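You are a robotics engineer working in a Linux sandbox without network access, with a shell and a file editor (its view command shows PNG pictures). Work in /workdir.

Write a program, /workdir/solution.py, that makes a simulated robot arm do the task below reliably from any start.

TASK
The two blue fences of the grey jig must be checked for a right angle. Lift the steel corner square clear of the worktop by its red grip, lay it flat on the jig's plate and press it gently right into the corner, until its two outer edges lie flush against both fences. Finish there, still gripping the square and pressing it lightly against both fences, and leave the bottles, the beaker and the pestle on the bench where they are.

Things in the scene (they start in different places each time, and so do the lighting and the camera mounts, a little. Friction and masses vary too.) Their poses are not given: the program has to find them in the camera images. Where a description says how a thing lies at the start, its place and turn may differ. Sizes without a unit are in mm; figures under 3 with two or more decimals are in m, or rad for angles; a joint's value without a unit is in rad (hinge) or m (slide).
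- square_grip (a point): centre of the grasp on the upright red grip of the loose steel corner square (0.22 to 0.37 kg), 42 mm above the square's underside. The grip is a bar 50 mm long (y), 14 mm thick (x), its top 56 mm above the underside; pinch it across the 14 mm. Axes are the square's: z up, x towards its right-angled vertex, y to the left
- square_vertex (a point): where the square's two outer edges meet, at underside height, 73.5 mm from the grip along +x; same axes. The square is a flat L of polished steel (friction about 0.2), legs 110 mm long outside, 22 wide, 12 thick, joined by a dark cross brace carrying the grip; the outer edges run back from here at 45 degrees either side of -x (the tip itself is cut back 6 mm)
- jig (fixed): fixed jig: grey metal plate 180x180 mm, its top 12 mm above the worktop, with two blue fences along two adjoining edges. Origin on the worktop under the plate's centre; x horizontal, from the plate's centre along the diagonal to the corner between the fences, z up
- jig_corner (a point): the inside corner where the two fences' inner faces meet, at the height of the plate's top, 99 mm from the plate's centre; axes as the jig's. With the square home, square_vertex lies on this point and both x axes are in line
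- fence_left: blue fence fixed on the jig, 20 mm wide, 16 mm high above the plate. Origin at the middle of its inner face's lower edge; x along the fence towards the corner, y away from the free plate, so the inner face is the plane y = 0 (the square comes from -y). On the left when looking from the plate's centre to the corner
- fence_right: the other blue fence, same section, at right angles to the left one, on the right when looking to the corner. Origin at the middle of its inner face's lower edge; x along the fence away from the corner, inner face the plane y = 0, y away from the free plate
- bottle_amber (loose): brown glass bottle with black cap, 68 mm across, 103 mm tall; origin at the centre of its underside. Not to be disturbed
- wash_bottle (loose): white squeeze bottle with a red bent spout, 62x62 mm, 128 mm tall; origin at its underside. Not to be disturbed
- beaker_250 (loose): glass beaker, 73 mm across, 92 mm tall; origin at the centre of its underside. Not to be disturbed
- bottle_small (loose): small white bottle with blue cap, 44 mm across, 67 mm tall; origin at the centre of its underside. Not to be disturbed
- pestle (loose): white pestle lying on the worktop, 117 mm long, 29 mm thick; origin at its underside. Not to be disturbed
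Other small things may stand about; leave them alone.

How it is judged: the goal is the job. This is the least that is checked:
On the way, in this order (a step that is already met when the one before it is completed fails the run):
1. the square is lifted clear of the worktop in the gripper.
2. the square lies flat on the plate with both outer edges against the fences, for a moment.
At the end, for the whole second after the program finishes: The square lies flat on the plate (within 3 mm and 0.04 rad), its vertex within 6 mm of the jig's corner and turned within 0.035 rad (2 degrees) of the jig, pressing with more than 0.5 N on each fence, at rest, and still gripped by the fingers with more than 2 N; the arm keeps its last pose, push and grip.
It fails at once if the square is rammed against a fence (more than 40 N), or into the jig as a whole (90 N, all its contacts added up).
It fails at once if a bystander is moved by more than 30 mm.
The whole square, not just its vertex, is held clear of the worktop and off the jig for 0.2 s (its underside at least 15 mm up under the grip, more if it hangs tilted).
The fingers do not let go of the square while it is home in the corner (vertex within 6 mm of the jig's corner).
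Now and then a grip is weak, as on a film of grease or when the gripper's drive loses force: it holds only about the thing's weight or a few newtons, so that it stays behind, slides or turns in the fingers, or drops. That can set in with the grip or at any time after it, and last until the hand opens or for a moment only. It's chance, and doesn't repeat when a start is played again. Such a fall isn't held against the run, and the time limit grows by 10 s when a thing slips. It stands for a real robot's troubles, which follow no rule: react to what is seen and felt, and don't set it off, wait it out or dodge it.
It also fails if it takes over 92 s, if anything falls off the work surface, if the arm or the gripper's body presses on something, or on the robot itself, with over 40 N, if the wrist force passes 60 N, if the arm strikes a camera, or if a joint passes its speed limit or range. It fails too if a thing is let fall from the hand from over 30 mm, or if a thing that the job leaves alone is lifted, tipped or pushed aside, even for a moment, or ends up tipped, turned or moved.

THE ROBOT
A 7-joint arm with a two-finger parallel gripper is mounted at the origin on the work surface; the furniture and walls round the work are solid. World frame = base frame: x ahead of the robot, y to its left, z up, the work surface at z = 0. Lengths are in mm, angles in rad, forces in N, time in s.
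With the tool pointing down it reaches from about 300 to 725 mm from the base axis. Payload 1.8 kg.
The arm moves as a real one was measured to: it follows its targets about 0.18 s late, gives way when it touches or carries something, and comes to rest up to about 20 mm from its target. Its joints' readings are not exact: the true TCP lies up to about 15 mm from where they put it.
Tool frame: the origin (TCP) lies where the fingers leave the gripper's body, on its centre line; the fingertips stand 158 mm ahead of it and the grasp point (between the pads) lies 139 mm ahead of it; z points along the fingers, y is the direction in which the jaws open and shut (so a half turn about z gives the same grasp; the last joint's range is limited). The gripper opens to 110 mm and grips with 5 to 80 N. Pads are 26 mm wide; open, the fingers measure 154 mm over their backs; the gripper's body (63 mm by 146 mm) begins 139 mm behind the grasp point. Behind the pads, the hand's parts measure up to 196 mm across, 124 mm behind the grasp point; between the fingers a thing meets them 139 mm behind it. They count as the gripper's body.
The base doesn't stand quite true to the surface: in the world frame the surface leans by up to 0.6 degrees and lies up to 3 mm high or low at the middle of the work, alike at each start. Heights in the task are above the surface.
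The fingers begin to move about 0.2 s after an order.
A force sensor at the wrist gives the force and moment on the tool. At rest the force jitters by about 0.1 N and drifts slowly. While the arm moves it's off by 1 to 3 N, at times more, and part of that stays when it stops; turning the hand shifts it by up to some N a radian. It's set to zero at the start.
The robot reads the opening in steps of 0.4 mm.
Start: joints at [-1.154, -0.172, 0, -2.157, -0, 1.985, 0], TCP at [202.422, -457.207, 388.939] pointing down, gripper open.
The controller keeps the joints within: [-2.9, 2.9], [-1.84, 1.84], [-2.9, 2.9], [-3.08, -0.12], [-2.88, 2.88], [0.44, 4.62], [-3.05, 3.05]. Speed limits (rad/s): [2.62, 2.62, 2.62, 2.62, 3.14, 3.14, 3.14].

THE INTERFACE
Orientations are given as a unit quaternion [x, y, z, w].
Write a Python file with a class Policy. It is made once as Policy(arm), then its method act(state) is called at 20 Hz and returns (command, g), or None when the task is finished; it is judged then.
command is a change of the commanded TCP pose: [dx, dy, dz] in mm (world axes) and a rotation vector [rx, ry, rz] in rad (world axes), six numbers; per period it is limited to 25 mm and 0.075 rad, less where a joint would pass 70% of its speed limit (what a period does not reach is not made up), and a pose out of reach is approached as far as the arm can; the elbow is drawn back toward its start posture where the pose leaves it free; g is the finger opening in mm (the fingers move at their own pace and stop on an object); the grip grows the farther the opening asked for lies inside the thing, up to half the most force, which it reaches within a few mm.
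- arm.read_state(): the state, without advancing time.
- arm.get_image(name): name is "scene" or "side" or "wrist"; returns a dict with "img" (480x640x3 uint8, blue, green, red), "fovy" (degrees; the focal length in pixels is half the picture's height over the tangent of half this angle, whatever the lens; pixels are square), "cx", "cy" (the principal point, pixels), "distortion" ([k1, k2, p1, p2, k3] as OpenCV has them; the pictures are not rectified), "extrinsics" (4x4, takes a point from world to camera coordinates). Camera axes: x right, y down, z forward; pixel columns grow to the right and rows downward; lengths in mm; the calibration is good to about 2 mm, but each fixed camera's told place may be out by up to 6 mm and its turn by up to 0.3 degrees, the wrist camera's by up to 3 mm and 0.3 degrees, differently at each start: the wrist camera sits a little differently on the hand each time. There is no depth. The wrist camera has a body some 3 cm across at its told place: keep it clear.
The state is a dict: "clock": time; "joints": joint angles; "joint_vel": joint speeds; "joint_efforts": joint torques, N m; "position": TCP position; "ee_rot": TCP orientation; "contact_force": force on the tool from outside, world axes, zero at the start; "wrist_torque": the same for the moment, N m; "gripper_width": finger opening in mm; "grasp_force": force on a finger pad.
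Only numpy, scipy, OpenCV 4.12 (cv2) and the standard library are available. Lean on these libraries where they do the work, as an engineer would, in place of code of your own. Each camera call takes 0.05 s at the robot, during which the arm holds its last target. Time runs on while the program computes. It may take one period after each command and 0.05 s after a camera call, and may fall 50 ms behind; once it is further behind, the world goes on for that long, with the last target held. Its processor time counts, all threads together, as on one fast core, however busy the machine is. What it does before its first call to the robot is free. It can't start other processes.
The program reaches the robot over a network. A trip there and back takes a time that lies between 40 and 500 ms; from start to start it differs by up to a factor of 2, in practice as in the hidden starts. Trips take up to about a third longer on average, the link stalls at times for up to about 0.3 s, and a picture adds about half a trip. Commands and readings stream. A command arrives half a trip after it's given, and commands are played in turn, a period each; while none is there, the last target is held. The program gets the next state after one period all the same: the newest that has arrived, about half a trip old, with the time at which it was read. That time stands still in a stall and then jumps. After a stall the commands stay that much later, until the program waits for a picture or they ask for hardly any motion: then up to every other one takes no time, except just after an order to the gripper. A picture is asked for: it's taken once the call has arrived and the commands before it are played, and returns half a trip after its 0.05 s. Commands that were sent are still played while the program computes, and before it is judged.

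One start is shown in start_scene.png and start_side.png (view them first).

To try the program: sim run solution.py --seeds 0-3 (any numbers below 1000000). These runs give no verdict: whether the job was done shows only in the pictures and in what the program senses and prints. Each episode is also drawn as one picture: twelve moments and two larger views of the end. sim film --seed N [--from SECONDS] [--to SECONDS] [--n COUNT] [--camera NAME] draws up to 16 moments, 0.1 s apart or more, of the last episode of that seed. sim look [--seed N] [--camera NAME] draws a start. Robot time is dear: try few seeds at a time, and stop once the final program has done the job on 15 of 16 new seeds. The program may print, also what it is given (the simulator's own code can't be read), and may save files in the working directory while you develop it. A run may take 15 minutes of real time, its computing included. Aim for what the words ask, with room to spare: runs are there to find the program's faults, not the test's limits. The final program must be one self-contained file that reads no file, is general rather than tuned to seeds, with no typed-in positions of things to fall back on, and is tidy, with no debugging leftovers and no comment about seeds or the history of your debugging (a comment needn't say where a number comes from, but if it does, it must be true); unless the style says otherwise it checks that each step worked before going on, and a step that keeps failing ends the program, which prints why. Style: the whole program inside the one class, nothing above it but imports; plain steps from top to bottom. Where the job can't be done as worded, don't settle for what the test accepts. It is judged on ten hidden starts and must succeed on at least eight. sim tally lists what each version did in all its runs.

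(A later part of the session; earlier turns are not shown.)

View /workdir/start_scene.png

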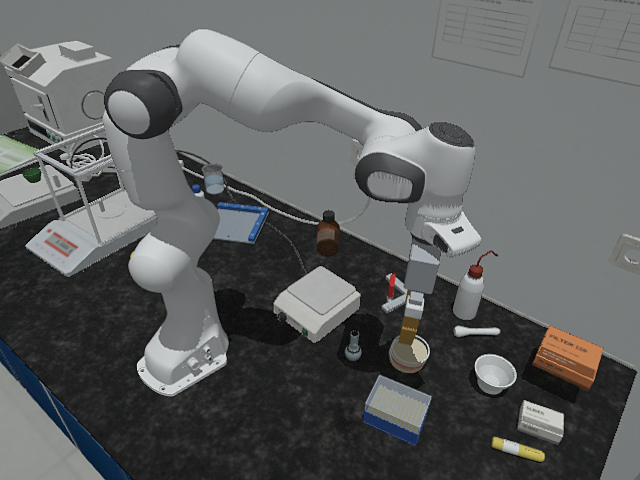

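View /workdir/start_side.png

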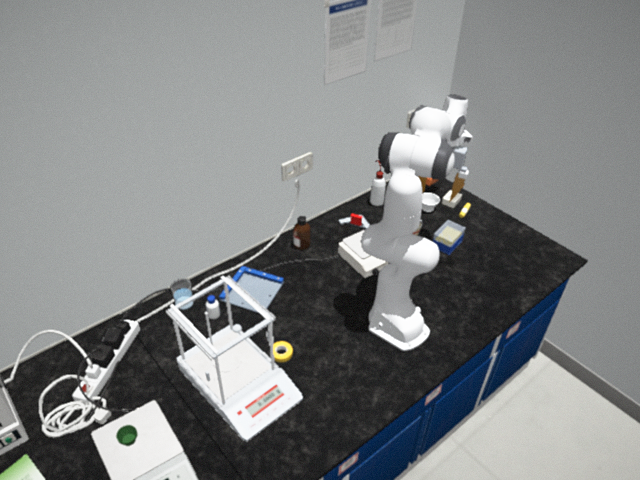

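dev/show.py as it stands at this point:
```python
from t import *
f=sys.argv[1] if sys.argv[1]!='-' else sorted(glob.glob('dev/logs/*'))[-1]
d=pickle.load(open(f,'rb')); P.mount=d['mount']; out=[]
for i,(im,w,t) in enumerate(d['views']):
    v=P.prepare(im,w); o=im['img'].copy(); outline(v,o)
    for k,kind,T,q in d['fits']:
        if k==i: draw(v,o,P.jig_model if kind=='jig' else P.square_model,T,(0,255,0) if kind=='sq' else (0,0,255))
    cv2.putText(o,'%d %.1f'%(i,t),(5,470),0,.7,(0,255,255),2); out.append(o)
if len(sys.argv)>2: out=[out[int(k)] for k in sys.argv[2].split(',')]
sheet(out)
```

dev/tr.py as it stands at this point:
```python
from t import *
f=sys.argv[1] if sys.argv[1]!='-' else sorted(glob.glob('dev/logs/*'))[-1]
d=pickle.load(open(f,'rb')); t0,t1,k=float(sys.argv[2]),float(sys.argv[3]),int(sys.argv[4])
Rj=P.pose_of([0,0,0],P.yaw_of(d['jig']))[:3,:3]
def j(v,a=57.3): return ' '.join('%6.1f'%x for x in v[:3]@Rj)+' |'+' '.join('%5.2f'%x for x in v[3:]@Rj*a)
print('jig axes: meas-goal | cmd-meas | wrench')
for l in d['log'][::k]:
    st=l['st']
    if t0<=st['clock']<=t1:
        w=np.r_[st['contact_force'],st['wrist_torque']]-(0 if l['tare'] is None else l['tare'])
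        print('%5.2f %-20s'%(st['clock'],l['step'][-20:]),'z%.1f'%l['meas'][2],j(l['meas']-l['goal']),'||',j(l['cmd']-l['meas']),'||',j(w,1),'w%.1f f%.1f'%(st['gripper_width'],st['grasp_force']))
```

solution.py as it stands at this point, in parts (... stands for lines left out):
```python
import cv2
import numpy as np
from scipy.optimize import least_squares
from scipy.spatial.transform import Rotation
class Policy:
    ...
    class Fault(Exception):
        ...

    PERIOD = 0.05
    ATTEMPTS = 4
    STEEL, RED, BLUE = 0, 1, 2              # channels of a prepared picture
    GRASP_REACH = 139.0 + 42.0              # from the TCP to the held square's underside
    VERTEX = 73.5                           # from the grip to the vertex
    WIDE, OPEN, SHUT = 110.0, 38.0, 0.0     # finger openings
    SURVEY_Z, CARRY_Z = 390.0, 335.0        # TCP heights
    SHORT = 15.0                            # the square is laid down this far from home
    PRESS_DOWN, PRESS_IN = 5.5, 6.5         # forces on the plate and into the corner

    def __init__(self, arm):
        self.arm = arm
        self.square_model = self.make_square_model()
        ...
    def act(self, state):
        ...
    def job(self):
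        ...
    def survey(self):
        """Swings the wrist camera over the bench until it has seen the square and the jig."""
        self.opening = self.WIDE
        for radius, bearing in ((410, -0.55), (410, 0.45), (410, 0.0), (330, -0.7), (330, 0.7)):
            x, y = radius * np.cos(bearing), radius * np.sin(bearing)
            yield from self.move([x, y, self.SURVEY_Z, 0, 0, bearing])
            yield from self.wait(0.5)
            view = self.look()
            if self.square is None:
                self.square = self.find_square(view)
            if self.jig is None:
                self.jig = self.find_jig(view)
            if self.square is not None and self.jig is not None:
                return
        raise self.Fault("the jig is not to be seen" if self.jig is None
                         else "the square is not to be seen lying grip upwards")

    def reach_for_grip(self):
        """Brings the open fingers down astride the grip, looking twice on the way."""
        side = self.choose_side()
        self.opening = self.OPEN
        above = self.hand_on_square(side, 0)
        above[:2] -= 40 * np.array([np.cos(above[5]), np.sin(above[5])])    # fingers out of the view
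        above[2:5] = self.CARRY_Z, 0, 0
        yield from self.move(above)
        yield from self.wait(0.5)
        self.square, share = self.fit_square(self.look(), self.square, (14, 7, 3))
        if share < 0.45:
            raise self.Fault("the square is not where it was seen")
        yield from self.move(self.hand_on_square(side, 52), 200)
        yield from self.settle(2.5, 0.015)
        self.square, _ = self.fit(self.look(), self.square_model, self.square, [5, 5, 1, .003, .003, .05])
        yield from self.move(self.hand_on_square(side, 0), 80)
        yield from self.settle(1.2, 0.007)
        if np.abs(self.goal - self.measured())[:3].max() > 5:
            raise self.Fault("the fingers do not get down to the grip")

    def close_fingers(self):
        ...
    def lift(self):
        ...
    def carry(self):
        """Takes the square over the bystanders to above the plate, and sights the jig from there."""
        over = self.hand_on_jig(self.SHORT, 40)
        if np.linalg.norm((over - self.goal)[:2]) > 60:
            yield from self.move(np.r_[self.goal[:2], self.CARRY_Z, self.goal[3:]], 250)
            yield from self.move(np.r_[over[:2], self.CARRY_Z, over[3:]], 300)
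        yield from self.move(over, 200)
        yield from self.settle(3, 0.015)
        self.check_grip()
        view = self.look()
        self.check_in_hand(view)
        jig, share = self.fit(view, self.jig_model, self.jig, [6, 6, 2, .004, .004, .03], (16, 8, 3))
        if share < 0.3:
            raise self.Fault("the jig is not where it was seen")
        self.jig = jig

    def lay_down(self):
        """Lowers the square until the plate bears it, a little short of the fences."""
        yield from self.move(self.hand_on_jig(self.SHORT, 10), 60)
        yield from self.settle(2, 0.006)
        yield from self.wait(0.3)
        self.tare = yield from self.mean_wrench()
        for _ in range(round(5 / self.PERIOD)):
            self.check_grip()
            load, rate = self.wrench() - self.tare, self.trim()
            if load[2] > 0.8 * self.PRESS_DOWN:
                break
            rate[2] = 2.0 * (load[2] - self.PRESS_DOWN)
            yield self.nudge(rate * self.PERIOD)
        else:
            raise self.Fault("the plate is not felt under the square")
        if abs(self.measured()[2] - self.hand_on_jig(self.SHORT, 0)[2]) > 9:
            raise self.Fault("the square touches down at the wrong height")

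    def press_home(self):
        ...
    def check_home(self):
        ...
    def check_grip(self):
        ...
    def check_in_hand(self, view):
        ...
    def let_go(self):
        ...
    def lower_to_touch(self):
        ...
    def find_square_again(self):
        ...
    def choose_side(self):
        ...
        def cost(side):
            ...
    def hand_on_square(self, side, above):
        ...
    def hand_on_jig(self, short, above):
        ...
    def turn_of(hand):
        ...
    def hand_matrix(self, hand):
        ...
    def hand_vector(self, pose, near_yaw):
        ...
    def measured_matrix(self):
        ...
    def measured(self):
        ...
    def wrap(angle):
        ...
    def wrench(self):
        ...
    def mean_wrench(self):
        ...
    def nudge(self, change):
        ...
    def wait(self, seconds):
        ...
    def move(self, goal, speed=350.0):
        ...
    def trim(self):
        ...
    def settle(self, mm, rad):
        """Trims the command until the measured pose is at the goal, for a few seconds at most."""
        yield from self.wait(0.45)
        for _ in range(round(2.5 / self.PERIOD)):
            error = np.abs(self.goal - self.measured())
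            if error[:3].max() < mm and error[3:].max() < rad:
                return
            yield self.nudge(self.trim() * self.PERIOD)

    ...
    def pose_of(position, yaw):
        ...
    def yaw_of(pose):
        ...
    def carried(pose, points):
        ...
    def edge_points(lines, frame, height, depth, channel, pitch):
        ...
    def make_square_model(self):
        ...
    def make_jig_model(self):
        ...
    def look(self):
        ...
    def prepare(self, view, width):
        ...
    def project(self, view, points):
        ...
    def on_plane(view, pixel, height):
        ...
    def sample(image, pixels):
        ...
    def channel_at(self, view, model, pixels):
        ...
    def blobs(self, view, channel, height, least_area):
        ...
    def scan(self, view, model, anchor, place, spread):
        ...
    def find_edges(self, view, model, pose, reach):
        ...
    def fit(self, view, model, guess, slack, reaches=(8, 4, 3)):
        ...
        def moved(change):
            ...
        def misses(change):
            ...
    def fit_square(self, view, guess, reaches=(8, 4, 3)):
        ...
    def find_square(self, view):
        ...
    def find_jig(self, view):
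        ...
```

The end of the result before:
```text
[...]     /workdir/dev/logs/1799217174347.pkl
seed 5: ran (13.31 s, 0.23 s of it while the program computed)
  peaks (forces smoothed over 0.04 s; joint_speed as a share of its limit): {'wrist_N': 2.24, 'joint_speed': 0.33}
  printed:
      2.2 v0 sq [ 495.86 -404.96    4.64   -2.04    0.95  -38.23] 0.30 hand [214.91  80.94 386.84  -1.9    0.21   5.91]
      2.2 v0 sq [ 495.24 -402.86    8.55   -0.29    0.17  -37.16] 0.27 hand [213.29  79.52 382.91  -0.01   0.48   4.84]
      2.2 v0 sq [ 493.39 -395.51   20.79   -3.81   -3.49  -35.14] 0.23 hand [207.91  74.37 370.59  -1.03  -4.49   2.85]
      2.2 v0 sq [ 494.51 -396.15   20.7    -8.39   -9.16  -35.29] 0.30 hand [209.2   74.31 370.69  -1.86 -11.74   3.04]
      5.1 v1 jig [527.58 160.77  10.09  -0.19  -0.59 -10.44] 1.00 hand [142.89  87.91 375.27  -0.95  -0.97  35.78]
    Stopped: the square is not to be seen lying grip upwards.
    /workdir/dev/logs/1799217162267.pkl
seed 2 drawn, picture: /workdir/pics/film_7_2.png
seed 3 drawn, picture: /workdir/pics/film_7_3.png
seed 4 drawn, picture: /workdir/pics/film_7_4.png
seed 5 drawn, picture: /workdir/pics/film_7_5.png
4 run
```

```bash
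cd /workdir; python3 dev/show.py dev/logs/1799217162267.pkl; python3 dev/tr.py dev/logs/1799217175039.pkl 23 99 6
```

View /workdir/dev/sheet.png

View /workdir/pics/film_7_4.png

```text
jig axes: meas-goal | cmd-meas | wrench
23.06 lay_down/settle      z207.2    1.6   -0.3   10.1 | 0.43 -1.04  0.48 ||    1.5    2.4    3.4 | 1.46 -1.57 -0.76 ||   -0.4   -1.0   -2.5 | 0.05  0.04  0.01 w12.1 f40.0
23.34 lay_down/settle      z207.2    1.8   -0.4   10.0 | 0.42 -1.09  0.46 ||    0.4    2.7   -2.0 | 1.25 -0.95 -0.99 ||   -0.5   -1.0   -2.3 | 0.06  0.04  0.02 w12.1 f40.0
23.66 lay_down/settle      z204.7    1.2   -0.7    7.6 | 0.19 -0.92  0.39 ||    0.1    3.3   -4.5 | 1.30 -0.56 -1.15 ||   -0.3   -0.9   -2.6 | 0.07  0.02  0.01 w12.1 f40.0
23.96 lay_down/settle      z198.7    0.1   -1.5    1.6 |-0.26 -0.50  0.29 ||    0.9    4.7   -0.8 | 1.78 -0.61 -1.23 ||   -0.5   -1.1   -2.5 | 0.08  0.01  0.02 w12.1 f40.0
24.24 lay_down/settle      z194.7   -0.3   -1.9   -2.4 |-0.48 -0.30  0.25 ||    1.4    6.0    3.7 | 2.22 -0.61 -1.33 ||   -0.2   -0.8   -2.4 | 0.09  0.01  0.02 w12.1 f40.0
24.55 lay_down/settle      z193.8   -0.4   -1.8   -3.3 |-0.47 -0.25  0.15 ||    1.7    6.9    6.3 | 2.49 -0.51 -1.36 ||   -0.1   -1.1   -2.4 | 0.12  0.00  0.01 w12.1 f40.0
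24.86 lay_down/settle      z193.9   -0.8   -1.1   -3.2 |-0.25 -0.10 -0.18 ||    2.4    7.0    7.9 | 2.46 -0.57 -1.01 ||   -0.4   -1.2   -2.4 | 0.09 -0.00  0.03 w12.1 f40.0
25.06 lay_down/settle      z194.0   -1.0   -0.7   -3.1 |-0.13 -0.01 -0.37 ||    3.2    7.0    9.6 | 2.42 -0.64 -0.64 ||   -0.4   -1.1   -2.6 | 0.07 -0.03  0.02 w12.1 f40.0
25.46 lay_down/settle      z195.0   -0.5    0.4   -2.1 | 0.06 -0.01 -0.56 ||    3.1    5.9    9.9 | 2.24 -0.65 -0.18 ||   -0.7   -1.1   -2.8 | 0.05 -0.00  0.00 w12.1 f40.0
25.75 lay_down/wait        z195.8    0.2    1.2   -1.3 | 0.15 -0.10 -0.58 ||    2.4    5.2    9.1 | 2.14 -0.56 -0.15 ||   -0.4   -1.2   -2.5 | 0.08 -0.02 -0.00 w12.1 f40.0
26.05 own/mean_wrench/wait z196.3    0.5    1.6   -0.8 | 0.19 -0.17 -0.58 ||    2.0    4.8    8.6 | 2.10 -0.49 -0.15 ||   -0.2   -0.9   -2.5 | 0.06 -0.01 -0.00 w12.1 f40.0
26.36 lay_down             z196.3    0.5    1.6   -0.8 | 0.18 -0.18 -0.59 ||    1.7    3.9    5.3 | 2.02 -0.38  0.18 ||    0.0    0.0    0.0 |-0.00  0.01  0.03 w12.1 f40.0
26.66 lay_down             z196.3    0.5    1.6   -0.8 | 0.17 -0.19 -0.59 ||    1.4    3.1    2.0 | 1.93 -0.27  0.50 ||   -0.0   -0.1   -0.0 |-0.01 -0.01 -0.00 w12.1 f40.0
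26.96 lay_down             z196.3    0.5    1.6   -0.8 | 0.15 -0.21 -0.59 ||    1.1    2.2   -1.3 | 1.86 -0.15  0.81 ||   -0.1   -0.2    0.1 |-0.00  0.02 -0.00 w12.1 f40.0
27.26 lay_down             z194.4    0.2    1.2   -2.7 |-0.02 -0.08 -0.53 ||    1.2    1.9   -2.7 | 2.00 -0.19  1.06 ||   -0.3    0.2   -0.1 | 0.02 -0.01 -0.01 w12.1 f40.0
27.55 lay_down             z193.2    0.1    0.8   -3.9 |-0.13 -0.01 -0.25 ||    1.3    1.7   -3.9 | 2.17 -0.26  0.99 ||   -0.7   -0.4    2.1 |-0.08  0.01 -0.02 w12.1 f40.0
27.82 lay_down             z193.1    0.4    0.8   -4.0 |-0.12 -0.03  0.02 ||    0.9    1.4   -5.4 | 2.22 -0.23  0.76 ||   -0.7   -0.5    3.3 |-0.13  0.02 -0.02 w12.1 f40.0
28.15 press_home           z192.8    1.1    1.1   -4.3 | 0.05 -0.12  0.22 ||    1.0    0.6   -5.8 | 2.06 -0.09  0.48 ||   -0.8   -0.6    4.5 |-0.21  0.03 -0.05 w12.1 f40.0
28.46 press_home           z192.6    1.4    1.2   -4.5 | 0.17 -0.16  0.24 ||    3.9    0.1   -5.9 | 1.88  0.03  0.33 ||   -0.8   -0.6    5.2 |-0.24  0.01 -0.04 w12.1 f40.0
28.73 press_home           z192.6    1.7    1.1   -4.5 | 0.24 -0.11  0.20 ||    6.8   -0.0   -6.0 | 1.69  0.06  0.25 ||   -1.1   -0.2    5.5 |-0.10  0.18 -0.02 w12.1 f40.0
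29.05 press_home           z192.5    3.2    0.4   -4.6 | 0.38 -0.12  0.17 ||    8.2    0.8   -5.8 | 1.38  0.12  0.19 ||   -1.2    0.3    5.4 | 0.14  0.14  0.02 w12.1 f40.0
29.34 press_home           z192.4    4.9   -0.7   -4.7 | 0.42 -0.16  0.11 ||    9.4    2.1   -5.8 | 1.11  0.24  0.17 ||   -1.4    0.7    5.5 | 0.21  0.09  0.02 w12.1 f40.0
29.65 press_home           z192.4    6.9   -1.3   -4.7 | 0.43 -0.19 -0.03 ||   10.3    3.1   -5.6 | 0.87  0.37  0.29 ||   -1.7    0.0    6.3 | 0.06  0.19  0.00 w12.1 f40.0
29.93 press_home           z192.4    9.6   -1.3   -4.8 | 0.47 -0.25 -0.18 ||   10.1    2.9   -5.3 | 0.59  0.54  0.51 ||   -2.1   -0.7    6.0 |-0.08  0.23  0.01 w12.1 f40.0
30.25 press_home           z192.4   12.0   -0.9   -4.8 | 0.51 -0.30 -0.18 ||   10.1    2.2   -4.8 | 0.28  0.75  0.59 ||   -4.0   -1.2    8.3 |-0.44  0.98  0.01 w12.1 f40.0
30.56 press_home           z192.4   12.1   -0.8   -4.7 | 0.46 -0.26 -0.08 ||   11.4    1.5   -3.8 | 0.07  0.87  0.50 ||   -4.1   -0.8    7.5 |-0.26  0.98 -0.04 w12.1 f40.0
30.63 press_home           z192.4   12.3   -0.6   -4.7 | 0.40 -0.21 -0.05 ||   12.5    0.9   -3.1 |-0.10  0.94  0.45 ||   -4.5   -0.8    7.5 |-0.21  1.05 -0.01 w12.1 f40.0
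31.16 press_home           z192.8   14.1   -0.4   -4.3 |-0.01  0.09  0.02 ||   11.9    0.4   -2.8 | 0.27  0.62  0.38 ||   -4.1   -0.4    6.8 |-0.07  1.08 -0.01 w12.1 f40.0
31.44 press_home           z192.9   15.0   -0.5   -4.2 |-0.17  0.21  0.01 ||   12.3    0.2   -2.5 | 0.48  0.41  0.37 ||   -4.2   -0.0    6.6 | 0.03  1.13 -0.03 w12.1 f40.0
31.75 press_home           z193.0   15.3   -0.2   -4.1 |-0.25  0.28  0.00 ||   13.2    0.1   -2.3 | 0.68  0.21  0.33 ||   -4.8    0.1    6.2 | 0.11  1.33 -0.05 w12.1 f40.0
32.06 press_home           z193.1   15.3   -0.2   -4.1 |-0.26  0.29 -0.00 ||   13.8    0.2   -2.1 | 0.83  0.04  0.28 ||   -5.6    0.4    6.2 | 0.09  1.55 -0.03 w12.1 f40.0
32.36 press_home           z193.1   15.4   -0.2   -4.0 |-0.26  0.29 -0.00 ||   14.3    0.3   -1.9 | 0.97 -0.11  0.25 ||   -5.7    0.3    6.0 | 0.12  1.63 -0.02 w12.1 f40.0
32.66 press_home/wait      z193.1   15.4   -0.2   -4.0 |-0.26  0.29 -0.00 ||   14.6    0.5   -1.7 | 1.06 -0.21  0.23 ||   -5.9    0.3    6.0 | 0.10  1.67 -0.02 w12.1 f40.0
32.93 press_home/wait      z193.1   15.4   -0.2   -4.0 |-0.26  0.29 -0.00 ||   14.6    0.5   -1.7 | 1.06 -0.21  0.23 ||   -6.1    0.2    6.0 | 0.09  1.70 -0.03 w12.1 f40.0
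33.26 ome/mean_wrench/wait z193.1   15.4   -0.2   -4.0 |-0.26  0.28 -0.00 ||   14.6    0.5   -1.7 | 1.06 -0.21  0.23 ||   -6.1    0.3    6.1 | 0.08  1.73 -0.04 w12.1 f40.0
```

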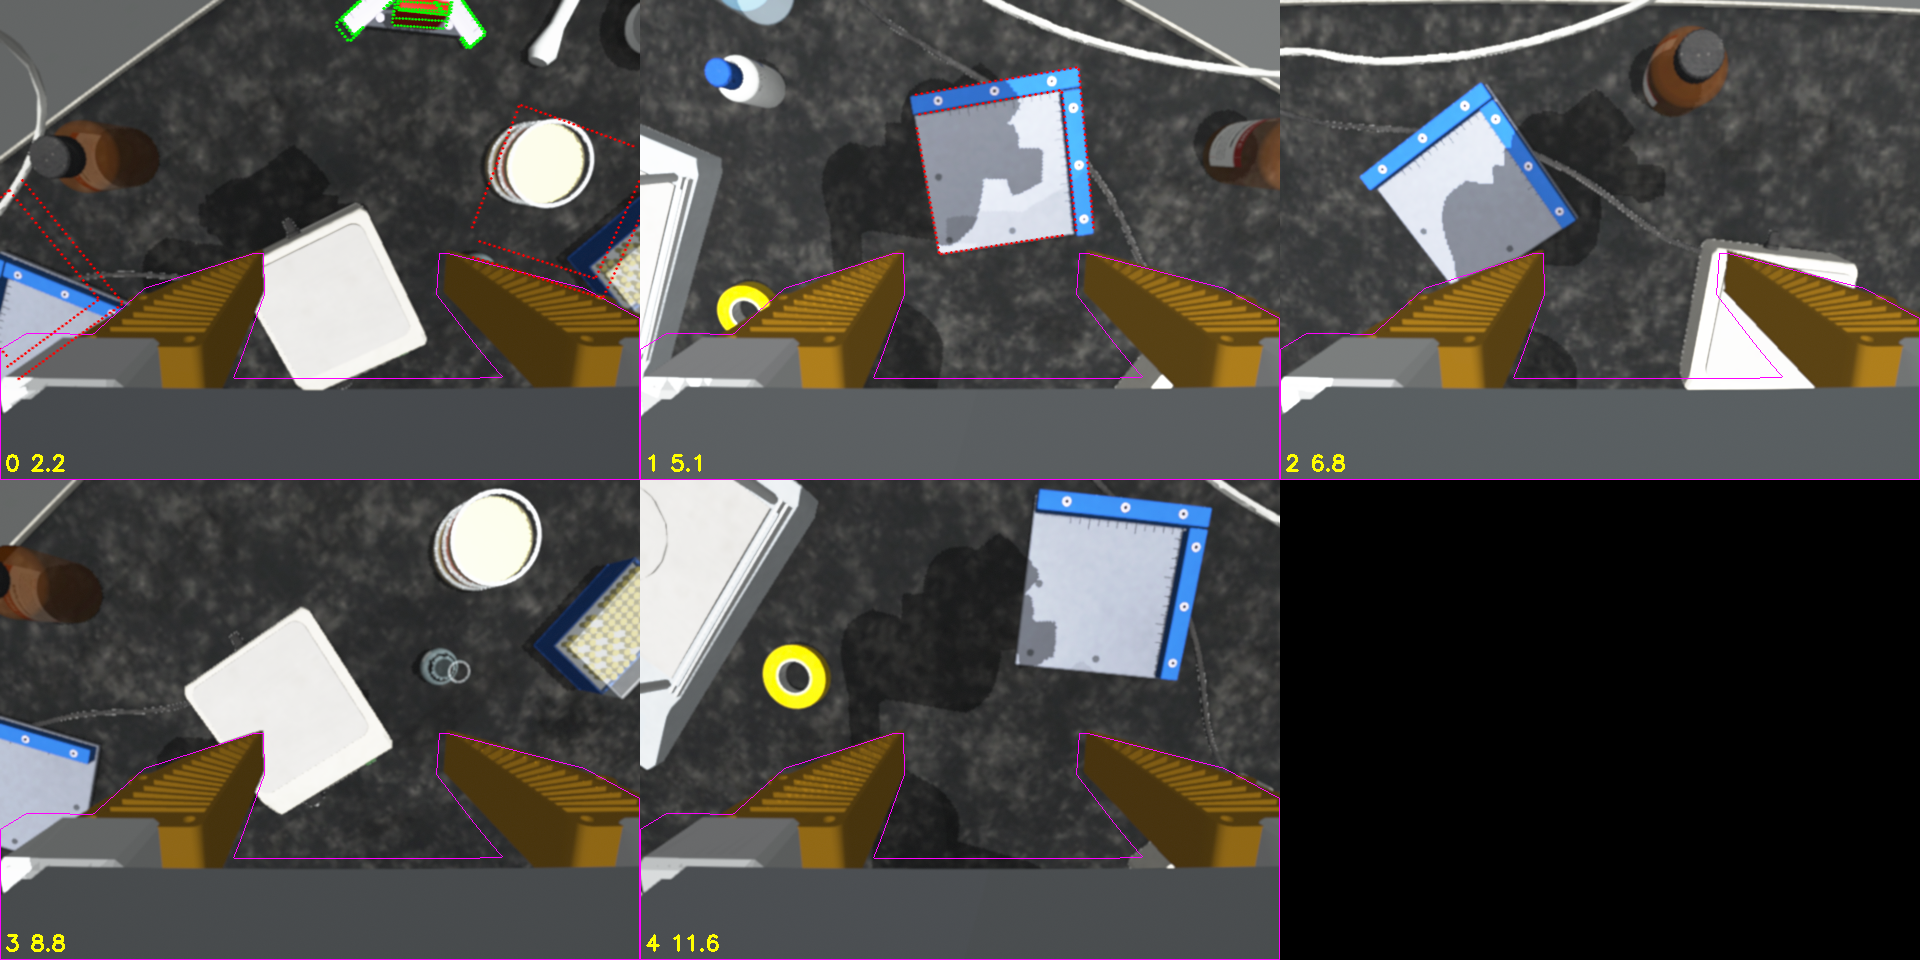

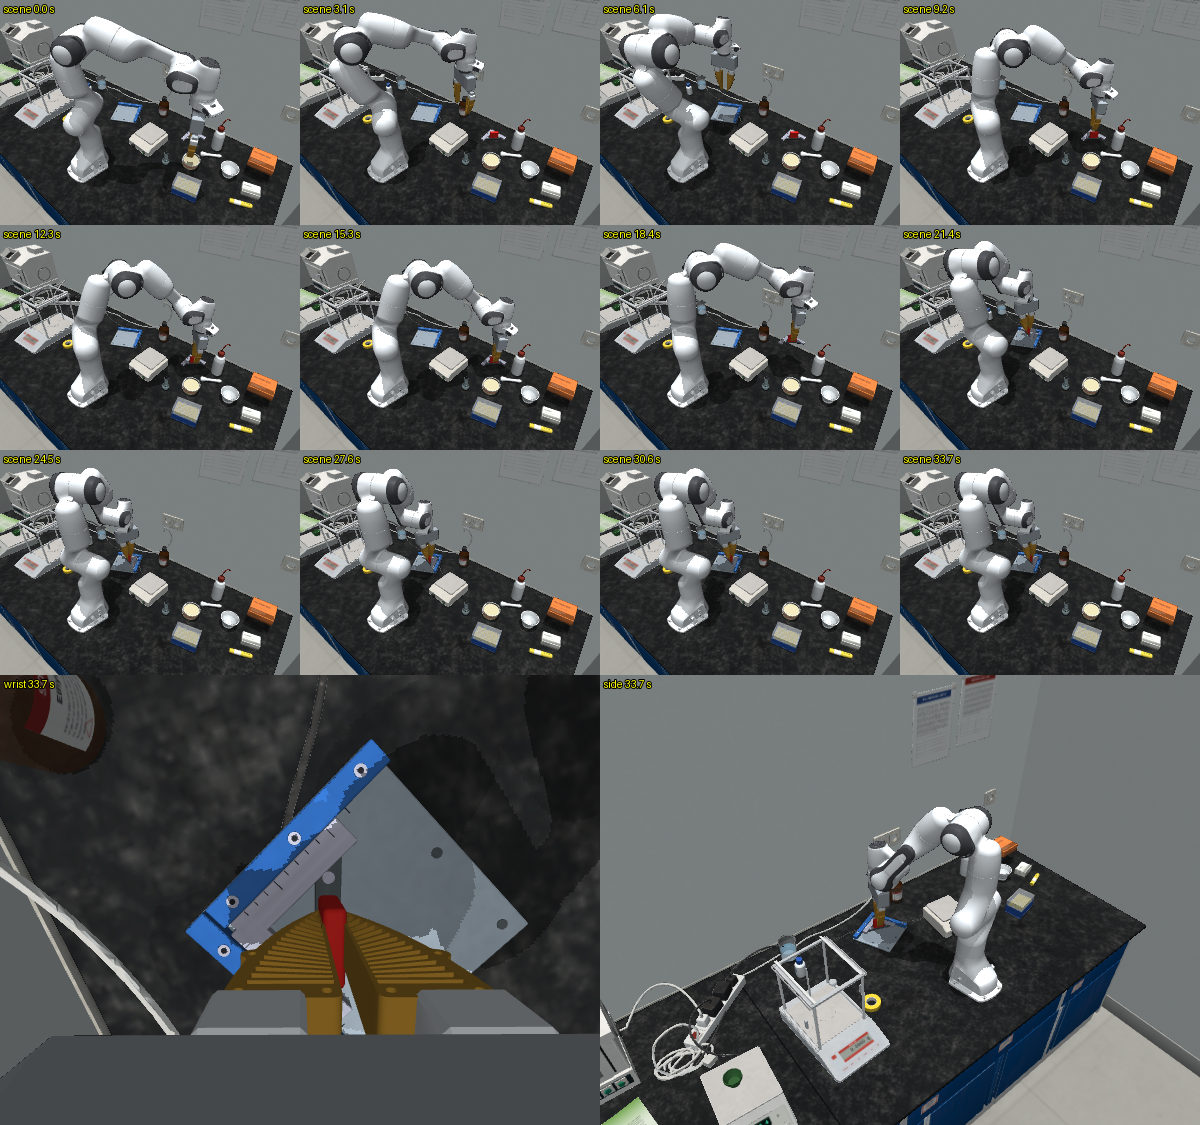

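```bash
cd /workdir; cat > dev/edit.py <<'E'
s=open('/workdir/solution.py').read()
def rep(a,b):
    global s
    assert s.count(a)==1,a
    s=s.replace(a,b)
rep("SURVEY_Z, CARRY_Z = 390.0, 335.0 ","SURVEY_Z, CARRY_Z = 430.0, 335.0 ")
rep("""        for radius, bearing in ((410, -0.55), (410, 0.45), (410, 0.0), (330, -0.7), (330, 0.7)):
""","""        for radius, bearing in ((460, -0.55), (410, 0.45), (380, -0.25), (520, -0.7), (480, 0.1), (330, 0.6)):
""")
rep("""self.hand_on_jig(self.SHORT, 10), 60)
        yield from self.settle(2, 0.006)
        yield from self.wait(0.3)""","""self.hand_on_jig(self.SHORT, 18), 60)
        yield from self.settle([2, 2, 8], 0.008)
        yield from self.wait(0.4)""")
rep("rate[2] = 2.0 * (load[2] - self.PRESS_DOWN)","rate[2] = 2.4 * (load[2] - self.PRESS_DOWN)")
rep("for _ in range(round(5 / self.PERIOD)):","for _ in range(round(6 / self.PERIOD)):")
rep("[2]) > 9:\n            raise self.Fault(\"the square touches","[2]) > 12:\n            raise self.Fault(\"the square touches")
rep("if error[:3].max() < mm and error[3:].max() < rad:","if np.all(error[:3] < mm) and np.all(error[3:] < rad):")
rep("yield from self.settle(3, 0.015)","yield from self.settle([4, 4, 12], 0.02)")
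rep("self.hand_on_jig(self.SHORT, 40)","self.hand_on_jig(self.SHORT, 45)")
rep("yield from self.settle(2.5, 0.015)","yield from self.settle([2.5, 2.5, 4], 0.015)")
rep("yield from self.settle(1.2, 0.007)","yield from self.settle([1.5, 1.5, 2], 0.009)")
open('/workdir/solution.py','w').write(s)
E
python3 dev/edit.py
cat > dev/inj.txt <<'E'

Logged = Policy
class Policy(Logged):
    """dev only: provokes one fault, chosen by dev/mode"""
    fired = None
    def act(s, st):
        out = Logged.act(s, st)
        if out is None: return out
        c, g = out; step = s.log[-1]['step']; m = s.measured()
        if s.fired is None:
            if MODE == 'mid' and step.startswith('carry') and m[1] > -120: s.fired = st['clock']
            if MODE == 'jig' and step.startswith('carry') and np.linalg.norm((m - s.hand_on_jig(15, 0))[:2]) < 60: s.fired = st['clock']
            if MODE == 'home' and step.startswith('press') and np.linalg.norm((m - s.hand_on_jig(0, 0))[:2]) < 4: s.fired = st['clock']
            if s.fired: print('INJECT', s.fired)
        if s.fired:
            if MODE in ('mid', 'jig') and st['clock'] - s.fired < 0.35: g = 17
            if MODE == 'home' and not hasattr(s, 'over'):
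                if g > 20: s.over = 1
                else: g = 13.6
        return c, g
E
for m in mid:5 jig:6 home:7; do (cat solution.py dev/wrap.txt dev/inj.txt; echo "MODE='${m%:*}'") > dev/inj_${m%:*}.py; sim run dev/inj_${m%:*}.py --seeds ${m#*:}; done
```

```text
seed 5: ran (70.93 s, 0.24 s of it while the program computed)
  peaks (forces smoothed over 0.04 s; joint_speed as a share of its limit): {'wrist_N': 6.56, 'joint_speed': 0.47}
  printed:
      2.3 v0 sq [ 495.49 -406.35    5.24   -2.8     0.2   -38.16] 0.83 hand [166.22  81.15 423.48  -1.96  -0.36   5.83]
      2.3 v0 sq [ 494.68 -404.84    9.17   -0.63   -0.49  -37.73] 0.80 hand [164.79  80.33 419.52   0.24   0.22   5.39]
      2.3 v0 jig [517.51 142.08  13.62  -0.17   0.01 -10.22] 0.32 hand [-108.34 -393.88  406.22    0.37    0.88  -22.12]
      5.1 v1 jig [528.07 159.34   9.43  -0.19  -0.41 -10.56] 1.00 hand [142.36  90.75 415.66  -0.92  -0.79  36.22]
      9.2 v2 sq [ 492.01 -403.42    2.48   -1.26   -0.1   -37.76] 0.86 hand [ 32.86   3.17 330.2    0.23   0.4  -88.69]
      9.2 v2 sq [ 491.86 -403.22    3.35   -0.49   -0.14  -37.73] 0.86 hand [ 32.81   3.4  329.34  -0.2    1.05 -88.74]
      11.7 v3 sq [ 492.34 -400.89    1.53   -0.51   -0.15  -37.57] 0.64 hand [ -5.23   4.2  233.59   0.12   0.52 -90.15]
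      16.4 v4 sq [ 492.74 -399.03    1.35   -0.5    -0.15  -37.59] 0.37 hand [ -0.61   1.62 181.23  -0.3   -0.3  -89.82]
      18.2 v5 sq [ 501.43 -404.58   36.17   -0.51   -0.96  -37.55] 0.38 hand [ -0.69   1.9  181.89  -0.55   0.03 -89.85]
    INJECT 21.1083
    Attempt 1 failed at 21.9 s: the square has dropped out of the fingers.
      24.8 v6 sq [466.7   43.83  14.78  10.9    7.75  -9.17] 0.83 hand [165.63 -36.48 408.72 -10.22   8.08 -90.75]
      29.4 v7 sq [468.13  47.12  12.36  10.94   8.54  -8.75] 0.77 hand [ 60.49 -33.26 327.33  10.27  -7.86  87.41]
      32.3 v8 sq [466.13  48.11  11.7   10.94   8.61  -8.64] 0.63 hand [ -1.84  -4.43 232.91   0.12   0.46  90.1 ]
      35.9 v9 sq [467.74  49.09  11.64  10.94   8.6   -9.06] 0.35 hand [  0.19   1.4  179.38   0.18   0.31  90.18]
      37.8 v10 sq [473.25  51.68  42.46  12.     6.55  -8.76] 0.36 hand [ -0.07   2.04 181.14  -0.58  -0.3   90.17]
      41.4 v11 sq [442.57 178.94  80.15   4.92  -1.92  -9.8 ] 0.28 hand [  2.01   2.53 145.39  -0.17  -4.41  89.74]
    Attempt 2 failed at 41.4 s: the square has slipped in the fingers.
      47.7 v12 sq [456.3  176.02  12.16   4.   -10.85 -10.99] 0.67 hand [ 44.8   -4.7  408.85  -8.21  -5.69  89.03]
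      47.7 v12 sq [455.85 176.06  13.86   3.78 -10.39 -10.97] 0.67 hand [ 44.76  -5.1  407.15  -7.81  -5.38  89.02]
      47.7 v12 sq [447.48 178.16  47.66   2.18  -1.99 -10.51] 0.64 hand [ 45.37 -12.77 373.12   0.1   -2.07  88.62]
      47.7 v12 sq [445.33 178.72  56.68   0.26  -0.21 -10.66] 0.61 hand [ 45.55 -14.74 364.04   1.45   0.17  88.78]
      49.1 v13 sq [450.17 178.68  19.72   3.7   -7.8   -9.99] 0.75 hand [ 59.94  21.28 302.38  -6.72  -5.46  88.47]
      52.1 v14 sq [447.62 183.26  20.72   3.6   -7.93 -10.11] 0.44 hand [  2.31  -2.87 234.36   0.12   0.3   89.64]
    Attempt 3 failed at 56.4 s: the fingers do not get down to the grip.
      60.1 v15 sq [451.2  176.13  30.26   2.71  -7.41 -10.45] 0.77 hand [ 54.84  24.4  406.94  -7.04  -4.11  89.18]
      61.5 v16 sq [443.39 179.77  41.88  -0.42  -3.1  -10.35] 0.55 hand [ 60.92  26.59 295.01  -4.71  -1.16  89.42]
      61.5 v16 sq [439.22 180.96  55.07   0.23  -0.34 -10.26] 0.52 hand [ 61.07  21.9  281.95  -1.88  -1.27  89.29]
    Attempt 4 failed at 69.5 s: the fingers are not shut on the grip.
    Stopped: the square is not home after 4 attempts.
    /workdir/dev/logs/1799217275261.pkl
seed 5 drawn, picture: /workdir/pics/film_8_5.png
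1 run
seed 6: ran (69.9 s, 0.12 s of it while the program computed)
  peaks (forces smoothed over 0.04 s; joint_speed as a share of its limit): {'wrist_N': 5.26, 'joint_speed': 0.55}
  printed:
      2.1 v0 sq [ 480.76 -276.67    7.43   -1.39   -0.55  123.26] 1.00 hand [  84.31  -19.02  419.4    -0.51   -0.24 -155.28]
      2.1 v0 sq [ 480.65 -276.32    5.98   -0.55   -0.2   123.23] 1.00 hand [  84.01  -19.27  420.85    0.02    0.51 -155.25]
      5.1 v1 jig [519.88 172.41  11.7   -0.19  -0.19  -6.28] 1.00 hand [140.64  75.39 413.6   -0.82  -0.59  31.93]
      8.2 v2 sq [ 483.36 -274.78    4.16   -1.34   -0.25  123.42] 1.00 hand [ 47.17   9.46 327.67  -1.78  -0.11 -90.63]
      8.2 v2 sq [ 483.31 -274.57    3.31   -0.77   -0.22  123.38] 0.88 hand [ 47.26   9.27 328.53  -1.28  -0.4  -90.59]
      10.5 v3 sq [ 484.54 -272.08    3.09   -0.91   -0.26  123.55] 0.63 hand [  0.97  -1.97 232.21  -0.28   0.23 -90.18]
      14.4 v4 sq [ 485.9  -271.72    3.29   -0.91   -0.27  123.63] 0.38 hand [  0.63   1.74 178.16  -0.23   0.11 -90.18]
      16.4 v5 sq [ 490.42 -273.39   39.22   -1.62   -1.51  123.68] 0.38 hand [  0.59   1.78 177.62  -0.56   0.11 -90.17]
    INJECT 19.9667
    Attempt 1 failed at 21.0 s: the square has dropped out of the fingers.
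      24.5 v6 sq [423.82 172.06  13.65  -1.37  -1.52  -1.29] 0.75 hand [ 58.24  24.18 411.89  -0.56  -0.91 -95.08]
      24.5 v6 sq [423.31 172.4   15.3   -0.42  -0.48  -1.18] 0.77 hand [ 57.96  24.66 410.21  -1.7   -0.09 -95.2 ]
      29.3 v7 sq [425.28 171.78  11.83  -1.84  -2.64  -1.48] 0.80 hand [ 34.19  -3.66 322.43  -2.57   1.74  88.77]
      29.3 v7 sq [423.85 172.64  15.53  -0.5   -0.89  -1.43] 0.82 hand [ 34.98  -5.12 318.72  -0.77   0.48  88.72]
      31.0 v8 sq [422.26 175.99  15.08  -0.55  -1.06  -1.26] 0.59 hand [  4.51  -4.91 230.42   0.43  -0.12  90.24]
      35.1 v9 sq [424.8  176.61  15.    -0.57  -1.07  -1.68] 0.24 hand [ -0.71   1.49 180.18   0.26   0.26  90.22]
      36.9 v10 sq [423.1  175.07  45.17  -3.39  -1.4   -1.8 ] 0.28 hand [ -0.87   2.27 186.64  -0.49   2.9   90.27]
    Attempt 2 failed at 36.9 s: the square has slipped in the fingers.
      42.8 v11 sq [424.59 168.16  13.99  -1.65  -1.83  -2.04] 0.88 hand [ 28.9   -8.05 406.7   -1.06   2.67  88.82]
      42.8 v11 sq [423.72 168.54  18.13  -0.43  -0.82  -2.11] 0.86 hand [ 29.31  -8.88 402.55   0.02   1.51  88.91]
      44.2 v12 sq [423.41 170.55  12.37  -1.38  -2.25  -1.96] 0.89 hand [ 37.12   2.55 312.94  -2.67   1.55  88.8 ]
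      44.2 v12 sq [422.48 171.04  14.32  -0.5   -1.04  -1.84] 0.89 hand [ 37.57   1.59 311.    -1.42   0.74  88.7 ]
      46.8 v13 sq [421.4  173.98  14.21  -0.57  -1.21  -1.73] 0.61 hand [ -2.13  -8.2  232.61   0.94   0.9   89.72]
      50.4 v14 sq [422.69 175.15  13.97  -0.59  -1.2   -2.26] 0.29 hand [  0.46   1.52 177.89   0.07  -0.11  90.66]
      52.1 v15 sq [426.81 174.35  44.69  -3.73  -2.76  -2.  ] 0.36 hand [ -0.29   2.24 183.08  -0.69   3.13  90.34]
    Attempt 3 failed at 52.1 s: the square has slipped in the fingers.
      58.2 v16 sq [424.98 167.38  14.98  -1.65  -1.74  -2.33] 0.93 hand [ 34.27 -11.75 406.79  -0.39   1.96  89.26]
      58.2 v16 sq [424.23 167.74  18.27  -0.4   -0.85  -2.43] 0.89 hand [ 34.61 -12.44 403.49   0.57   0.76  89.36]
      59.6 v17 sq [423.85 169.84  12.32  -1.37  -2.08  -2.11] 0.93 hand [ 41.29   0.33 310.6   -2.08   0.86  89.21]
      59.6 v17 sq [423.   170.22  14.87  -0.46  -1.1   -2.09] 0.89 hand [ 41.61  -0.53 308.05  -1.05   0.    89.17]
      62.8 v18 sq [422.11 172.96  14.36  -0.52  -1.27  -1.93] 0.61 hand [  2.85  -1.76 235.94   0.1   -0.09  89.83]
      66.4 v19 sq [424.25 174.2   14.22  -0.53  -1.26  -3.04] 0.30 hand [ -1.21   1.55 178.23   0.18   0.44  90.8 ]
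      68.2 v20 sq [427.99 174.36  45.45  -3.54  -2.71  -2.77] 0.34 hand [ -1.39   2.03 183.03  -0.54   3.61  90.48]
    Attempt 4 failed at 68.2 s: the square has slipped in the fingers.
    Stopped: the square is not home after 4 attempts.
    /workdir/dev/logs/1799217315862.pkl
seed 6 drawn, picture: /workdir/pics/film_9_6.png
1 run
seed 7: ran (64.83 s, 0.2 s of it while the program computed)
  peaks (forces smoothed over 0.04 s; joint_speed as a share of its limit): {'wrist_N': 12.6, 'joint_speed': 0.26}
  printed:
      2.0 v0 sq [ 481.23 -270.      4.44   -1.3    -0.36 -160.25] 1.00 hand [ 81.41 -25.6  421.83  -0.37  -0.02 128.12]
      2.0 v0 sq [ 481.24 -269.76    5.15   -0.42   -0.13 -160.21] 1.00 hand [ 81.29 -25.8  421.11   0.25   0.64 128.08]
      4.9 v1 jig [458.72 288.32   6.69  -0.35  -0.21 -12.9 ] 1.00 hand [135.7  -55.61 419.92  -0.98  -0.54  38.52]
      7.7 v2 sq [ 483.53 -267.41    2.85   -1.04    0.17 -159.93] 0.83 hand [ 46.38  -5.72 329.09  -0.23  -1.35  90.74]
      7.7 v2 sq [ 483.68 -267.24    3.32   -0.42    0.11 -159.99] 0.83 hand [ 46.27  -5.92 328.62   0.04  -0.79  90.8 ]
      9.9 v3 sq [ 484.3  -265.5     2.5    -0.39    0.07 -159.81] 0.61 hand [ -1.1   -2.19 232.5    0.36   0.07  89.55]
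      13.6 v4 sq [ 483.04 -264.81    2.58   -0.4     0.06 -159.57] 0.33 hand [ -0.8    0.01 179.25  -0.03   0.14  89.91]
      15.4 v5 sq [ 487.6  -266.54   41.02   -1.58   -1.45 -159.62] 0.33 hand [ -0.69  -0.03 178.33   0.06  -0.63  89.94]
      21.2 v6 sq [370.72 307.61  32.55  -1.4   -0.53 -12.03] 0.23 hand [ -1.63   0.9  190.14  -0.8    1.45  89.85]
    Attempt 1 failed at 21.2 s: the square has slipped in the fingers.
      27.3 v7 sq [382.56 310.95  38.62   1.66  -3.81 -13.01] 0.80 hand [ 42.32  -5.71 379.76  -1.95  -1.99  88.92]
      28.7 v8 sq [379.13 313.47  34.14   1.71  -3.21 -12.69] 0.69 hand [ 52.51   3.33 283.52  -2.35  -3.12  89.14]
      28.7 v8 sq [375.44 314.82  46.55   0.2   -0.41 -12.81] 0.53 hand [ 52.8   -0.49 271.08   0.02  -1.    89.23]
      31.3 v9 sq [375.91 321.61  46.04   0.16  -0.37 -12.66] 0.42 hand [  4.57  -1.49 235.77   0.07   0.14  89.57]
    Attempt 2 failed at 36.2 s: the fingers are not shut on the grip.
      39.8 v10 sq [386.48 311.24  28.26   2.02 -10.57 -13.07] 0.66 hand [ 25.51  10.3  399.99  -9.69  -3.4   88.2 ]
      39.8 v10 sq [380.83 313.14  51.4    0.35  -4.68 -12.96] 0.72 hand [ 26.41   4.37 376.86  -4.41  -0.28  88.2 ]
      39.8 v10 sq [381.   313.1   51.03   0.11  -5.54 -12.97] 0.77 hand [ 26.41   4.53 377.23  -5.3   -0.27  88.19]
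      41.1 v11 sq [377.01 315.15  41.41   0.36  -5.79 -12.71] 0.75 hand [ 44.85  17.76 286.54  -6.27  -1.93  88.59]
      43.2 v12 sq [373.53 322.33  39.99   0.4   -5.7  -12.62] 0.48 hand [  4.76  -4.46 232.22   0.15   0.15  89.96]
      46.9 v13 sq [375.91 317.02  40.22   0.4   -5.7  -12.71] 0.27 hand [ -4.39   2.9  179.62   0.09  -0.1   90.14]
      48.6 v14 sq [377.84 316.7   86.82   3.33  -7.4   -9.87] 0.05 hand [ -6.62   2.11 169.78   0.11  -2.68  87.15]
    Attempt 3 failed at 48.6 s: the square has slipped in the fingers.
      53.6 v15 sq [377.26 304.74  17.7   -4.36  -3.78 -12.17] 0.86 hand [ 25.24  11.92 401.59  -3.57   4.31  88.1 ]
      54.8 v16 sq [380.   314.93  31.92  -0.08  -9.12 -12.79] 0.55 hand [ 38.55  12.57 286.72  -8.5   -2.35  89.08]
      57.7 v17 sq [375.53 320.4   30.58  -0.05  -9.07 -13.01] 0.43 hand [  2.88  -8.9  237.64   0.5    0.39  89.77]
      61.3 v18 sq [376.66 316.31  30.77  -0.05  -9.07 -13.05] 0.22 hand [ -4.68   0.86 178.51   0.09   0.17  89.92]
      63.2 v19 sq [380.25 313.05  49.69  -2.07  -9.57 -13.89] 0.31 hand [ -9.82  -2.29 196.38   0.29   2.62  89.98]
    Attempt 4 failed at 63.2 s: the square has slipped in the fingers.
    Stopped: the square is not home after 4 attempts.
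    /workdir/dev/logs/1799217356310.pkl
seed 7 drawn, picture: /workdir/pics/film_10_7.png
1 run
```

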